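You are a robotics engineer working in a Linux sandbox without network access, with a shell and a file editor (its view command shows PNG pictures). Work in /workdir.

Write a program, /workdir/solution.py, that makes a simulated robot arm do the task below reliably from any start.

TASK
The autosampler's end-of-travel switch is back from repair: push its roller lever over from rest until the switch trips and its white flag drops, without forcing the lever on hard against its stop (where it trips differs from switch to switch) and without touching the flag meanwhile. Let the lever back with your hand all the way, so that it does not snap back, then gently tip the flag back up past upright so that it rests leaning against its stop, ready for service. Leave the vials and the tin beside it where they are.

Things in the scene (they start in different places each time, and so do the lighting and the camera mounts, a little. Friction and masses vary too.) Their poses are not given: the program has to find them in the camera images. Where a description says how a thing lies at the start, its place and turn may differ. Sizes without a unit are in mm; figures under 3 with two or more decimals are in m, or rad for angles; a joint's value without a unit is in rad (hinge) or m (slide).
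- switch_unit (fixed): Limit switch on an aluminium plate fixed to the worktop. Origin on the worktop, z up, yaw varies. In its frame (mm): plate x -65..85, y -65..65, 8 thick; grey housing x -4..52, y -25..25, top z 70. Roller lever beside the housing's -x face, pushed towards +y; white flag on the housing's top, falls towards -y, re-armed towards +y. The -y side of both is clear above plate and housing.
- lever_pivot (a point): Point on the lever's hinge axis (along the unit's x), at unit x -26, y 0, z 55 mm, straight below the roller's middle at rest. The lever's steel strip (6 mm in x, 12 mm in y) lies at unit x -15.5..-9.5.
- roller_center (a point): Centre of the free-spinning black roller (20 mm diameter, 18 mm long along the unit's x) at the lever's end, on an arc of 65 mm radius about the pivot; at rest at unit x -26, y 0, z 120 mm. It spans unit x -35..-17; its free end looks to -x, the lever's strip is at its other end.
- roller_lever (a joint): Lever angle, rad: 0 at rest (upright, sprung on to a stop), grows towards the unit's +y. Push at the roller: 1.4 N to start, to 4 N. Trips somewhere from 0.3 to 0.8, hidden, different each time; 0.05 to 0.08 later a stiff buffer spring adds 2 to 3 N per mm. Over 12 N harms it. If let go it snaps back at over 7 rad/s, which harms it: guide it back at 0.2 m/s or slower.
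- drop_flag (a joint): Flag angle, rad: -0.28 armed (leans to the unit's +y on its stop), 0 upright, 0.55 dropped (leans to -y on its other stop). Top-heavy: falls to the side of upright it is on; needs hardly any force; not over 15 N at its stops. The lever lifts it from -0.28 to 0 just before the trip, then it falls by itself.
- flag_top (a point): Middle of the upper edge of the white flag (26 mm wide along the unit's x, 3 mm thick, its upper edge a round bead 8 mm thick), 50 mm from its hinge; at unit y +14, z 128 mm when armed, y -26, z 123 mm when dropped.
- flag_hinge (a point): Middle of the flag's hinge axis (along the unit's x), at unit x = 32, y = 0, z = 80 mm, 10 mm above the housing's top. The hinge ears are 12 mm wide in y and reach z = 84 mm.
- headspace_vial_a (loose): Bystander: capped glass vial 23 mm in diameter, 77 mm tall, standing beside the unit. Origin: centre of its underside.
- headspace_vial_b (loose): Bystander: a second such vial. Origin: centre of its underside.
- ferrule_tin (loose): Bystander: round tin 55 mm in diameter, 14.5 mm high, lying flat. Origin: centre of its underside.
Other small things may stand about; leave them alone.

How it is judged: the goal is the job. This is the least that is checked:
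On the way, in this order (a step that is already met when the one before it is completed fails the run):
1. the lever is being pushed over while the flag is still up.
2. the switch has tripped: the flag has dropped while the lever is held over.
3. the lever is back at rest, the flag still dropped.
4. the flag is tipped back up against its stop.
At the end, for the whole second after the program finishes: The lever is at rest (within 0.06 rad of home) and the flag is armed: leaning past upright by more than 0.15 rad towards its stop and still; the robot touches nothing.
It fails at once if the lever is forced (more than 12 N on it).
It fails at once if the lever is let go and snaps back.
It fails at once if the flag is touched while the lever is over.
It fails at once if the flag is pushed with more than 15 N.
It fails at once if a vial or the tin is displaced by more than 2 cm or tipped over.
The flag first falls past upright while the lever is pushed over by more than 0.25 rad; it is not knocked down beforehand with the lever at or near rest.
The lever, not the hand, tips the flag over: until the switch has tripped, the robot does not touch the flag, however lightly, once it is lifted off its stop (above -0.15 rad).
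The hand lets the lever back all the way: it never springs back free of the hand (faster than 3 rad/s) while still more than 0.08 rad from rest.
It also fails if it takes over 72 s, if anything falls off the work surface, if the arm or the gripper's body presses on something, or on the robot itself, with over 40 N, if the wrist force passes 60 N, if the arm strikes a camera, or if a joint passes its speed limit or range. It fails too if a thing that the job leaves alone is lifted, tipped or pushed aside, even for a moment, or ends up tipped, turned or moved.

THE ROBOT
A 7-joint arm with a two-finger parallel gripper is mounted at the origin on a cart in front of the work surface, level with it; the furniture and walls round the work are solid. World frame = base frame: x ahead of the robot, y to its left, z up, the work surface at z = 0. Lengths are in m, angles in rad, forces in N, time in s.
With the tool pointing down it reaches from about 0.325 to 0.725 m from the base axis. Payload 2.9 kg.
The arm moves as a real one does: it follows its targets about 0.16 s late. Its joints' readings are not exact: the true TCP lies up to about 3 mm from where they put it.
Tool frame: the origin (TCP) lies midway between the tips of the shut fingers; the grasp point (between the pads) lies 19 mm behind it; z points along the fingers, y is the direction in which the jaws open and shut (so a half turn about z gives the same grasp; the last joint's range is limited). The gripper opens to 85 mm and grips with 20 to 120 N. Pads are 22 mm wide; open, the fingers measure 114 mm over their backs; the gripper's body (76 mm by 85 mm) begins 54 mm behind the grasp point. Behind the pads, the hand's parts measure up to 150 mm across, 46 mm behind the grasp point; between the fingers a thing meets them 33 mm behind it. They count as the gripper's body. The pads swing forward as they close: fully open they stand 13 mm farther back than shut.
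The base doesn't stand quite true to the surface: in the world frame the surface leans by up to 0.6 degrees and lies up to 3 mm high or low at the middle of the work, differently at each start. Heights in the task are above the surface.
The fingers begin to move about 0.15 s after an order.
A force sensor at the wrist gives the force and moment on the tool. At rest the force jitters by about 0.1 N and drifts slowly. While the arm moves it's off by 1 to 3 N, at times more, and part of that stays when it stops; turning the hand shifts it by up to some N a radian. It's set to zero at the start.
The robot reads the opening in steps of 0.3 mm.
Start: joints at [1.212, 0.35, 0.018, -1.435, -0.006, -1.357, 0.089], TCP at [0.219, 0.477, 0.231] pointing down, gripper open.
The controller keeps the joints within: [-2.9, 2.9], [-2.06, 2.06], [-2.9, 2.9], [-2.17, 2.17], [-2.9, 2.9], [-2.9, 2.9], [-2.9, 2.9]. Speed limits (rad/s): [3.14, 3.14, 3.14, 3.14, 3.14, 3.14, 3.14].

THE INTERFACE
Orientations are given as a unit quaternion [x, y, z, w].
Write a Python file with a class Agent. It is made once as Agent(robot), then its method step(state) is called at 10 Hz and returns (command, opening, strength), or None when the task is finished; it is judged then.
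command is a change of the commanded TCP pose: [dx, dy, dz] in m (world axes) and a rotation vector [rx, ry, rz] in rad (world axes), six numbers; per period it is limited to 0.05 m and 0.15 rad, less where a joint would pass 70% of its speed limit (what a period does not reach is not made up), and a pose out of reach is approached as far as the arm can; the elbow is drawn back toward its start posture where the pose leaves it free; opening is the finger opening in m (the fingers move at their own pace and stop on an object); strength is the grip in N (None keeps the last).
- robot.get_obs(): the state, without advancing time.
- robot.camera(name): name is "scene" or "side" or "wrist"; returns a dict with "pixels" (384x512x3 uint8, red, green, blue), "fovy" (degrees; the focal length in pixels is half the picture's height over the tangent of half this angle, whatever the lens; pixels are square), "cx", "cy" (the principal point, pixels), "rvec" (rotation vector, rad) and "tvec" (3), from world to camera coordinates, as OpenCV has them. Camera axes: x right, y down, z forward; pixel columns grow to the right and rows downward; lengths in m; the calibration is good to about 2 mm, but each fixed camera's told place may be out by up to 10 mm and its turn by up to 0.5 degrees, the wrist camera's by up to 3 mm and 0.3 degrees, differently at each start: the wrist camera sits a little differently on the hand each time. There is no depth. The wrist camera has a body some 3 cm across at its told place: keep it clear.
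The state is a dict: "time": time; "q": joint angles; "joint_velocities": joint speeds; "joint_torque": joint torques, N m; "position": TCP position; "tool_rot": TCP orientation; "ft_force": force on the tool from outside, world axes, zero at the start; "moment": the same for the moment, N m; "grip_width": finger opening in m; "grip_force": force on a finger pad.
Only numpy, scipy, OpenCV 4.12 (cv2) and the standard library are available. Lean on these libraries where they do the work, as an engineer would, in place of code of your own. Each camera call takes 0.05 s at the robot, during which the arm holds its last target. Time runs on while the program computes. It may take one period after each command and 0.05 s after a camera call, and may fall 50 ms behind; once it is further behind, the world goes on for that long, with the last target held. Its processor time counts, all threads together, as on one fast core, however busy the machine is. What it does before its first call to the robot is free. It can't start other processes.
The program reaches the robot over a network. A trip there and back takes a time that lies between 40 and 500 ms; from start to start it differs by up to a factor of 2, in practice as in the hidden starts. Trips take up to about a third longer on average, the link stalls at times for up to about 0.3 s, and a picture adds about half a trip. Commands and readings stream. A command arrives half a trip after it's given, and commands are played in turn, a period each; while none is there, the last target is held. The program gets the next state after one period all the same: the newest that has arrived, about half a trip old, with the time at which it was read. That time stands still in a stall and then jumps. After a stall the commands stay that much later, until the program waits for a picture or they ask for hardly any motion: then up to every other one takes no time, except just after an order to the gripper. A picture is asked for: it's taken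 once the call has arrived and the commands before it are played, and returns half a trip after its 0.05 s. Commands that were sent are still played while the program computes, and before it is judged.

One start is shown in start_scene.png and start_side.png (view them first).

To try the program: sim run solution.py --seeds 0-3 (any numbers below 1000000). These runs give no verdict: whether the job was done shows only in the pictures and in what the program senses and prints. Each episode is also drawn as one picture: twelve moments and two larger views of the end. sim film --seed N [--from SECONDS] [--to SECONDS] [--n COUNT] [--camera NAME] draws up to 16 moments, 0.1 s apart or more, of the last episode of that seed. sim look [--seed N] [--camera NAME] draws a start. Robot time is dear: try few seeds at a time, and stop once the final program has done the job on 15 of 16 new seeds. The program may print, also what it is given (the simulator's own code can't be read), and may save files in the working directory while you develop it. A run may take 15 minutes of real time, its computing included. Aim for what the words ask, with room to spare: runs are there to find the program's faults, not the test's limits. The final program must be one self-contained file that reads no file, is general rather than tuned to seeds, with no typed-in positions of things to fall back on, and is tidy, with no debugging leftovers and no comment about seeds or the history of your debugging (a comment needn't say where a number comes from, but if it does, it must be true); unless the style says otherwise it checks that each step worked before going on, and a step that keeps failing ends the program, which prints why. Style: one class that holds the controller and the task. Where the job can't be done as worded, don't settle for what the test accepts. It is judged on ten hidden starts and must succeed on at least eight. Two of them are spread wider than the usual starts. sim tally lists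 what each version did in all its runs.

View /workdir/start_scene.png

View /workdir/start_side.png

```bash
cd /workdir; ls -la; sim --help; sim run --help; sim look --help; sim film --help; nproc; python3 -V
```

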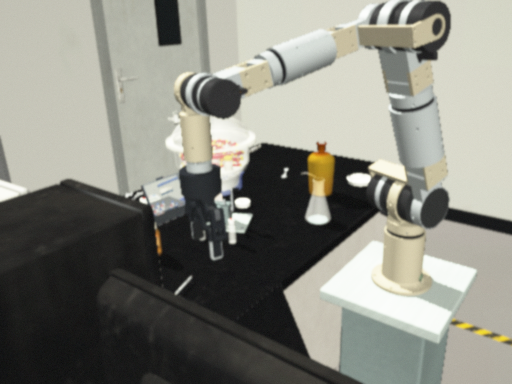

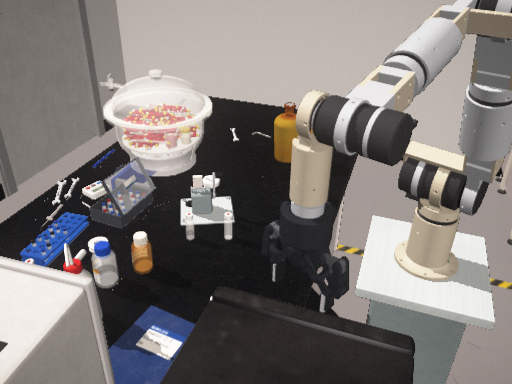

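```text
total 592
drwxr-xr-x  3 agent agent   4096 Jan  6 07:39 .
drwxr-xr-x 23 root  root    4096 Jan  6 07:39 ..
drwxr-xr-x  2 agent agent   4096 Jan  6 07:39 pics
-rw-r--r--  1 agent agent 281276 Jan  1  1970 start_scene.png
-rw-r--r--  1 agent agent 309189 Jan  1  1970 start_side.png
usage: sim [-h] {run,look,film,tally} ...

positional arguments:
  {run,look,film,tally}

options:
  -h, --help            show this help message and exit
usage: sim run [-h] [--seeds SEEDS] [--film] program

positional arguments:
  program

options:
  -h, --help     show this help message and exit
  --seeds SEEDS
  --film
usage: sim look [-h] [--seed SEED] [--camera CAMERA]

options:
  -h, --help       show this help message and exit
  --seed SEED
  --camera CAMERA
usage: sim film [-h] [--seed SEED] [--from START] [--to STOP] [--n N]
                [--camera CAMERA]

options:
  -h, --help       show this help message and exit
  --seed SEED
  --from START
  --to STOP
  --n N
  --camera CAMERA
4
Python 3.13.15
```

```bash
cd /workdir; sim look --seed 0 --camera wrist; for s in 1 2 3; do sim look --seed $s --camera side; done; sim look --seed 1; ls pics; sim tally
```

```text
picture: /workdir/pics/look_1.png
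picture: /workdir/pics/look_2.png
picture: /workdir/pics/look_3.png
picture: /workdir/pics/look_4.png
picture: /workdir/pics/look_5.png
look_1.png
look_2.png
look_3.png
look_4.png
look_5.png
no runs yet
```

View /workdir/pics/look_1.png

View /workdir/pics/look_2.png

View /workdir/pics/look_3.png

View /workdir/pics/look_4.png

View /workdir/pics/look_5.png

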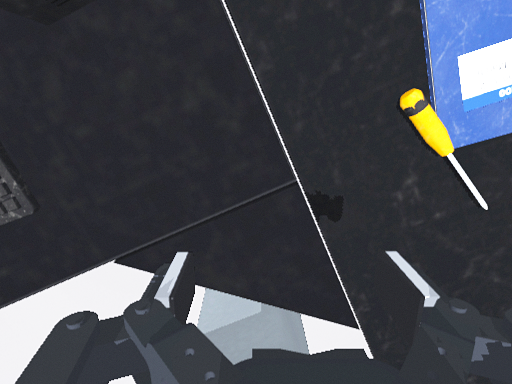

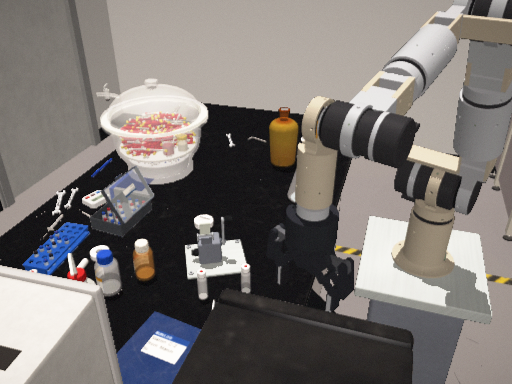

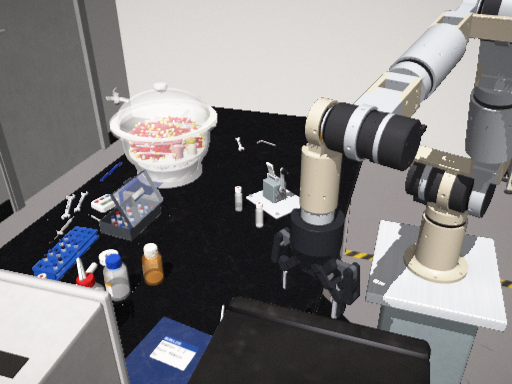

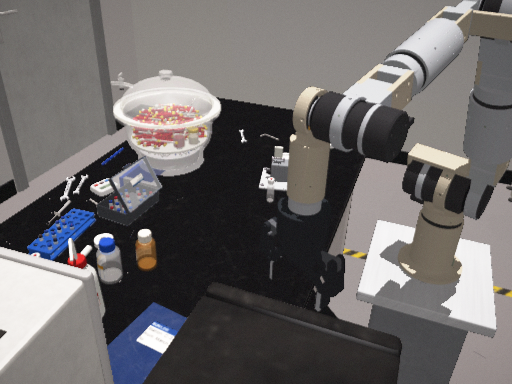

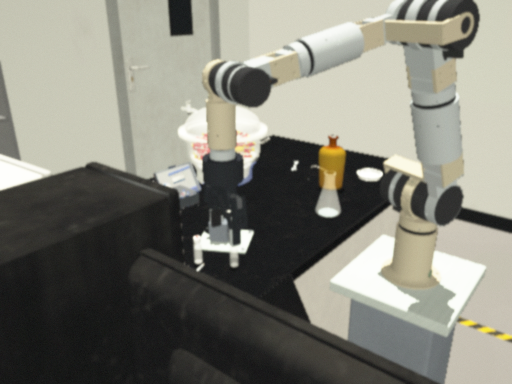

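```bash
cd /workdir; mkdir -p d; cat > p0.py <<'E'
import numpy as np, cv2, pickle
from scipy.spatial.transform import Rotation as R
np.set_printoptions(precision=4,suppress=True)
class Agent:
    def __init__(s,robot): s.r=robot
    def step(s,st):
        print(st)
        Rt=R.from_quat(st['tool_rot']).as_matrix(); print(Rt)
        for n in ('scene','side','wrist'):
            c=s.r.camera(n); Rc=R.from_rotvec(c['rvec']).as_matrix(); p=-Rc.T@c['tvec']
            print(n,{k:v for k,v in c.items() if k!='pixels'},p)
        print(Rt.T@(p-st['position']),Rt.T@Rc.T)
        return None
E
sim run p0.py --seeds 0
```

```text
seed 0: ran (1.99 s)
  peaks (forces smoothed over 0.04 s; joint_speed as a share of its limit): {'wrist_N': 0.01, 'joint_speed': 0.0}
  printed:
    {'time': 0.0, 'q': array([ 1.2096,  0.3498,  0.0223, -1.4413, -0.0062, -1.3565,  0.0905]), 'joint_velocities': array([-0.0007, -0.0016, -0.0004, -0.0002, -0.    ,  0.001 ,  0.0002]), 'joint_torque': array([ -0.0523, -35.1985,  -1.1641,  12.32  ,  -2.093 ,  -0.0661,
             0.015 ]), 'position': array([0.2172, 0.4757, 0.2285]), 'tool_rot': array([ 0.8415,  0.5402, -0.0029,  0.0012]), 'ft_force': array([0., 0., 0.]), 'moment': array([-0.0035, -0.0023, -0.0052]), 'grip_force': 0.0, 'grip_width': 0.085536}
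    [[ 0.4163  0.9092 -0.0035]
     [ 0.9092 -0.4163 -0.005 ]
     [-0.0061 -0.0011 -1.    ]]
    scene {'fovy': 45.292429357392564, 'cx': 263.47189313428834, 'cy': 188.12182978299825, 'rvec': array([ 0.7047, -2.2354,  1.4826]), 'tvec': array([0.3411, 0.2104, 1.2077])} [-0.349   1.0281  0.6636]
    side {'fovy': 44.76540918667607, 'cx': 248.64353137504696, 'cy': 182.75850258634432, 'rvec': array([ 0.4238, -2.5318,  1.4756]), 'tvec': array([0.4441, 0.1955, 1.1721])} [0.1028 1.0171 0.7512]
    wrist {'fovy': 64.03256004431607, 'cx': 253.69102597459843, 'cy': 193.96045218135822, 'rvec': array([-2.7812,  0.606 ,  0.0939]), 'tvec': array([0.0156, 0.4614, 0.5326])} [0.2354 0.5505 0.372 ]
    [ 0.0748 -0.0147 -0.1439] [[ 0.0001 -0.9568 -0.2906]
     [ 1.      0.0002 -0.0003]
     [ 0.0003 -0.2906  0.9568]]
1 run
```

```bash
cd /workdir; cat > p1.py <<'E'
import numpy as np, cv2, pickle, time
from scipy.spatial.transform import Rotation as R
np.set_printoptions(precision=4,suppress=True)
def down(yaw): return R.from_euler('z',yaw)*R.from_euler('x',np.pi)
class Agent:
    def __init__(s,robot): s.r=robot; s.g=None; s.log=[]
    def step(s,st):
        s.st=st
        if s.g is None:
            s.p=st['position'].copy(); s.R=R.from_quat(st['tool_rot']); s.g=s.run()
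        return next(s.g,None)
    def move(s,p,Rn,T):
        n=int(T*10); p0=s.p.copy(); rv=(Rn*s.R.inv()).as_rotvec(); u=np.linspace(0,1,n+1); u=np.diff(3*u*u-2*u**3)
        for k in u: yield np.r_[(p-p0)*k,rv*k],0.0,20
        s.p=np.array(p); s.R=Rn
    def wait(s,n):
        for i in range(n):
            yield np.zeros(6),0.0,20
            print(round(s.st['time'],2),s.st['position'],s.st['ft_force'],s.st['grip_width'])
    def snap(s,n='wrist'):
        t=s.r.get_obs()['time']; c=s.r.camera(n); o=s.r.get_obs(); print('snap',t,o['time'],o['position'],o['q']); s.log.append((n,c,o))
    def run(s):
        yield from s.move(np.array([0.25,0.43,0.33]),s.R,1.0)
        yield from s.move(np.array([0.53,0.0,0.34]),down(0),2.5)
        yield from s.wait(8)
        s.snap(); s.snap('side'); s.snap('scene')
        pickle.dump(s.log,open('d/ov_%d.pkl'%(time.time_ns()%10**12),'wb'))
E
sim run p1.py --seeds 0-3; ls -ltr d
```

```text
seed 0: ran (6.31 s)
  peaks (forces smoothed over 0.04 s; joint_speed as a share of its limit): {'wrist_N': 1.09, 'joint_speed': 0.18}
  printed:
    3.54 [0.5233 0.0034 0.3438] [ 0.6751 -0.6598 -0.7576] 0.0
    3.64 [0.5275 0.0013 0.3433] [ 0.26   -0.6822 -0.7254] 0.0
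    3.74 [0.5297 0.0019 0.3429] [ 0.1995 -0.2867 -0.3425] 0.0
    3.84 [0.5308 0.0019 0.3427] [ 0.304  -0.3528  0.0183] 0.0
    3.94 [0.5316 0.0022 0.3421] [ 0.0512 -0.0848 -0.2658] 0.0
    4.04 [0.5324 0.0027 0.3416] [ 0.1706 -0.052   0.1035] 0.0
    4.13 [0.533  0.0031 0.3412] [ 0.3594 -0.5282 -0.4356] 0.0
    4.24 [0.5331 0.0036 0.3425] [ 0.3266 -0.2728  0.2126] 0.0
    snap 4.2417 4.4917 [0.5316 0.0044 0.3427] [ 0.2046  0.3827 -0.1763 -1.1135  0.0647 -1.6459  0.0414]
    snap 4.4917 4.725 [0.5315 0.002  0.3428] [ 0.1978  0.3808 -0.1717 -1.1155  0.0624 -1.6449  0.0428]
    snap 4.725 4.95 [0.5315 0.0015 0.3428] [ 0.1966  0.3805 -0.1713 -1.1159  0.0622 -1.6443  0.0428]
seed 1: ran (6.65 s)
  peaks (forces smoothed over 0.04 s; joint_speed as a share of its limit): {'wrist_N': 1.16, 'joint_speed': 0.18}
  printed:
    3.49 [0.5222 0.008  0.3439] [ 0.1567 -0.1336 -0.5974] 0.0
    3.6 [0.5285 0.0007 0.3439] [ 0.1755 -0.5015 -0.5814] 0.0
    3.7 [ 0.5325 -0.0005  0.3435] [-0.0274 -0.325  -0.5175] 0.0
    3.79 [ 0.5343 -0.0002  0.3431] [ 0.1086  0.4436 -0.3213] 0.0
    3.9 [ 0.5354 -0.0002  0.3428] [-0.4801  0.2579 -0.1029] 0.0
    4.0 [0.5362 0.0001 0.3423] [-0.3274  0.2865 -0.0944] 0.0
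    4.1 [0.537  0.0003 0.3418] [-0.3736  0.3159 -0.2553] 0.0
    4.2 [0.5376 0.0004 0.3417] [-0.0832  0.0843 -0.3015] 0.0
    snap 4.2 4.5583 [ 0.536  -0.0003  0.3431] [ 0.1928  0.3929 -0.1704 -1.0986  0.0589 -1.6506  0.0459]
    snap 4.5583 4.9167 [ 0.536  -0.0004  0.343 ] [ 0.1903  0.3913 -0.1663 -1.1005  0.0571 -1.6489  0.047 ]
    snap 4.9167 5.2583 [ 0.5361 -0.0003  0.343 ] [ 0.1903  0.3912 -0.1662 -1.1007  0.0571 -1.6486  0.0469]
seed 2: ran (6.62 s)
  peaks (forces smoothed over 0.04 s; joint_speed as a share of its limit): {'wrist_N': 1.25, 'joint_speed': 0.18}
  printed:
    3.51 [0.5183 0.0048 0.3411] [ 0.1826 -1.2817  0.4012] 0.0
    3.61 [ 0.5238 -0.0002  0.3412] [ 0.0599 -0.8734  0.2629] 0.0
    3.71 [ 0.5272 -0.0011  0.3407] [ 0.0153 -0.5203  0.1046] 0.0
    3.81 [ 0.5288 -0.0007  0.3404] [-0.2303  0.0892  0.2472] 0.0
    3.9 [ 0.5296 -0.0006  0.34  ] [-0.297  -0.134   0.2471] 0.0
    4.01 [ 0.5305 -0.0002  0.3394] [ 0.1812 -0.0614  0.0265] 0.0
    4.11 [0.5312 0.0005 0.339 ] [-0.0175 -0.2648  0.2422] 0.0
    4.21 [0.5318 0.0013 0.3392] [-0.274  -0.0688  0.2007] 0.0
    snap 4.2083 4.55 [0.5302 0.0005 0.3403] [ 0.1985  0.3845 -0.1773 -1.1175  0.0646 -1.6472  0.0355]
    snap 4.55 4.8917 [ 0.53   -0.0009  0.3403] [ 0.1933  0.3828 -0.1731 -1.1194  0.0629 -1.6464  0.0366]
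    snap 4.8917 5.225 [ 0.5301 -0.0009  0.3403] [ 0.1932  0.3827 -0.173  -1.1196  0.0629 -1.6458  0.0366]
seed 3: ran (6.27 s)
  peaks (forces smoothed over 0.04 s; joint_speed as a share of its limit): {'wrist_N': 0.85, 'joint_speed': 0.18}
  printed:
    3.54 [0.5238 0.0001 0.3441] [-0.1254 -0.3742 -0.1514] 0.0
    3.64 [ 0.5278 -0.0015  0.3436] [ 0.2019 -0.7602 -0.3335] 0.0
    3.75 [ 0.5299 -0.0011  0.3432] [-0.0846  0.0251 -0.3878] 0.0
    3.85 [ 0.5307 -0.0011  0.3429] [-0.2572 -0.343  -0.3493] 0.0
    3.95 [ 0.5315 -0.0008  0.3424] [ 0.0557 -0.1108 -0.2788] 0.0
    4.04 [ 0.5323 -0.0006  0.3419] [ 0.1099 -0.2815 -0.2102] 0.0
    4.15 [ 0.533  -0.0005  0.3418] [ 0.2202 -0.2248 -0.5644] 0.0
    4.24 [ 0.533  -0.0007  0.3428] [ 0.1999 -0.1767 -0.1515] 0.0
    snap 4.2417 4.4667 [ 0.5316 -0.0011  0.3431] [ 0.199   0.3845 -0.179  -1.1111  0.0604 -1.6483  0.0346]
    snap 4.4667 4.6833 [ 0.5311 -0.0012  0.3432] [ 0.1955  0.3823 -0.1734 -1.1134  0.058  -1.6483  0.0361]
    snap 4.6833 4.9083 [ 0.531  -0.0012  0.3431] [ 0.1952  0.382  -0.1728 -1.1139  0.0578 -1.6483  0.0363]
seed 0 drawn, picture: /workdir/pics/film_5_0.png
seed 1 drawn, picture: /workdir/pics/film_5_1.png
seed 2 drawn, picture: /workdir/pics/film_5_2.png
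seed 3 drawn, picture: /workdir/pics/film_5_3.png
4 run
total 6928
-rw-r--r-- 1 agent agent 1771976 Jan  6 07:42 ov_342673731380.pkl
-rw-r--r-- 1 agent agent 1771976 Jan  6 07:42 ov_342697027585.pkl
-rw-r--r-- 1 agent agent 1771976 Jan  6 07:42 ov_343075160134.pkl
-rw-r--r-- 1 agent agent 1771976 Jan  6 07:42 ov_343636876682.pkl
```

```bash
cd /workdir; cat > v.py <<'E'
import pickle,glob,cv2,numpy as np
fs=sorted(glob.glob('d/ov_*'))
ims=[pickle.load(open(f,'rb'))[0][1]['pixels'][:,:,::-1] for f in fs]
cv2.imwrite('pics/a.png',cv2.resize(np.vstack([np.hstack(ims[:2]),np.hstack(ims[2:4])]),None,fx=1.6,fy=1.6,interpolation=cv2.INTER_CUBIC))
E
python3 v.py
```

View /workdir/pics/a.png

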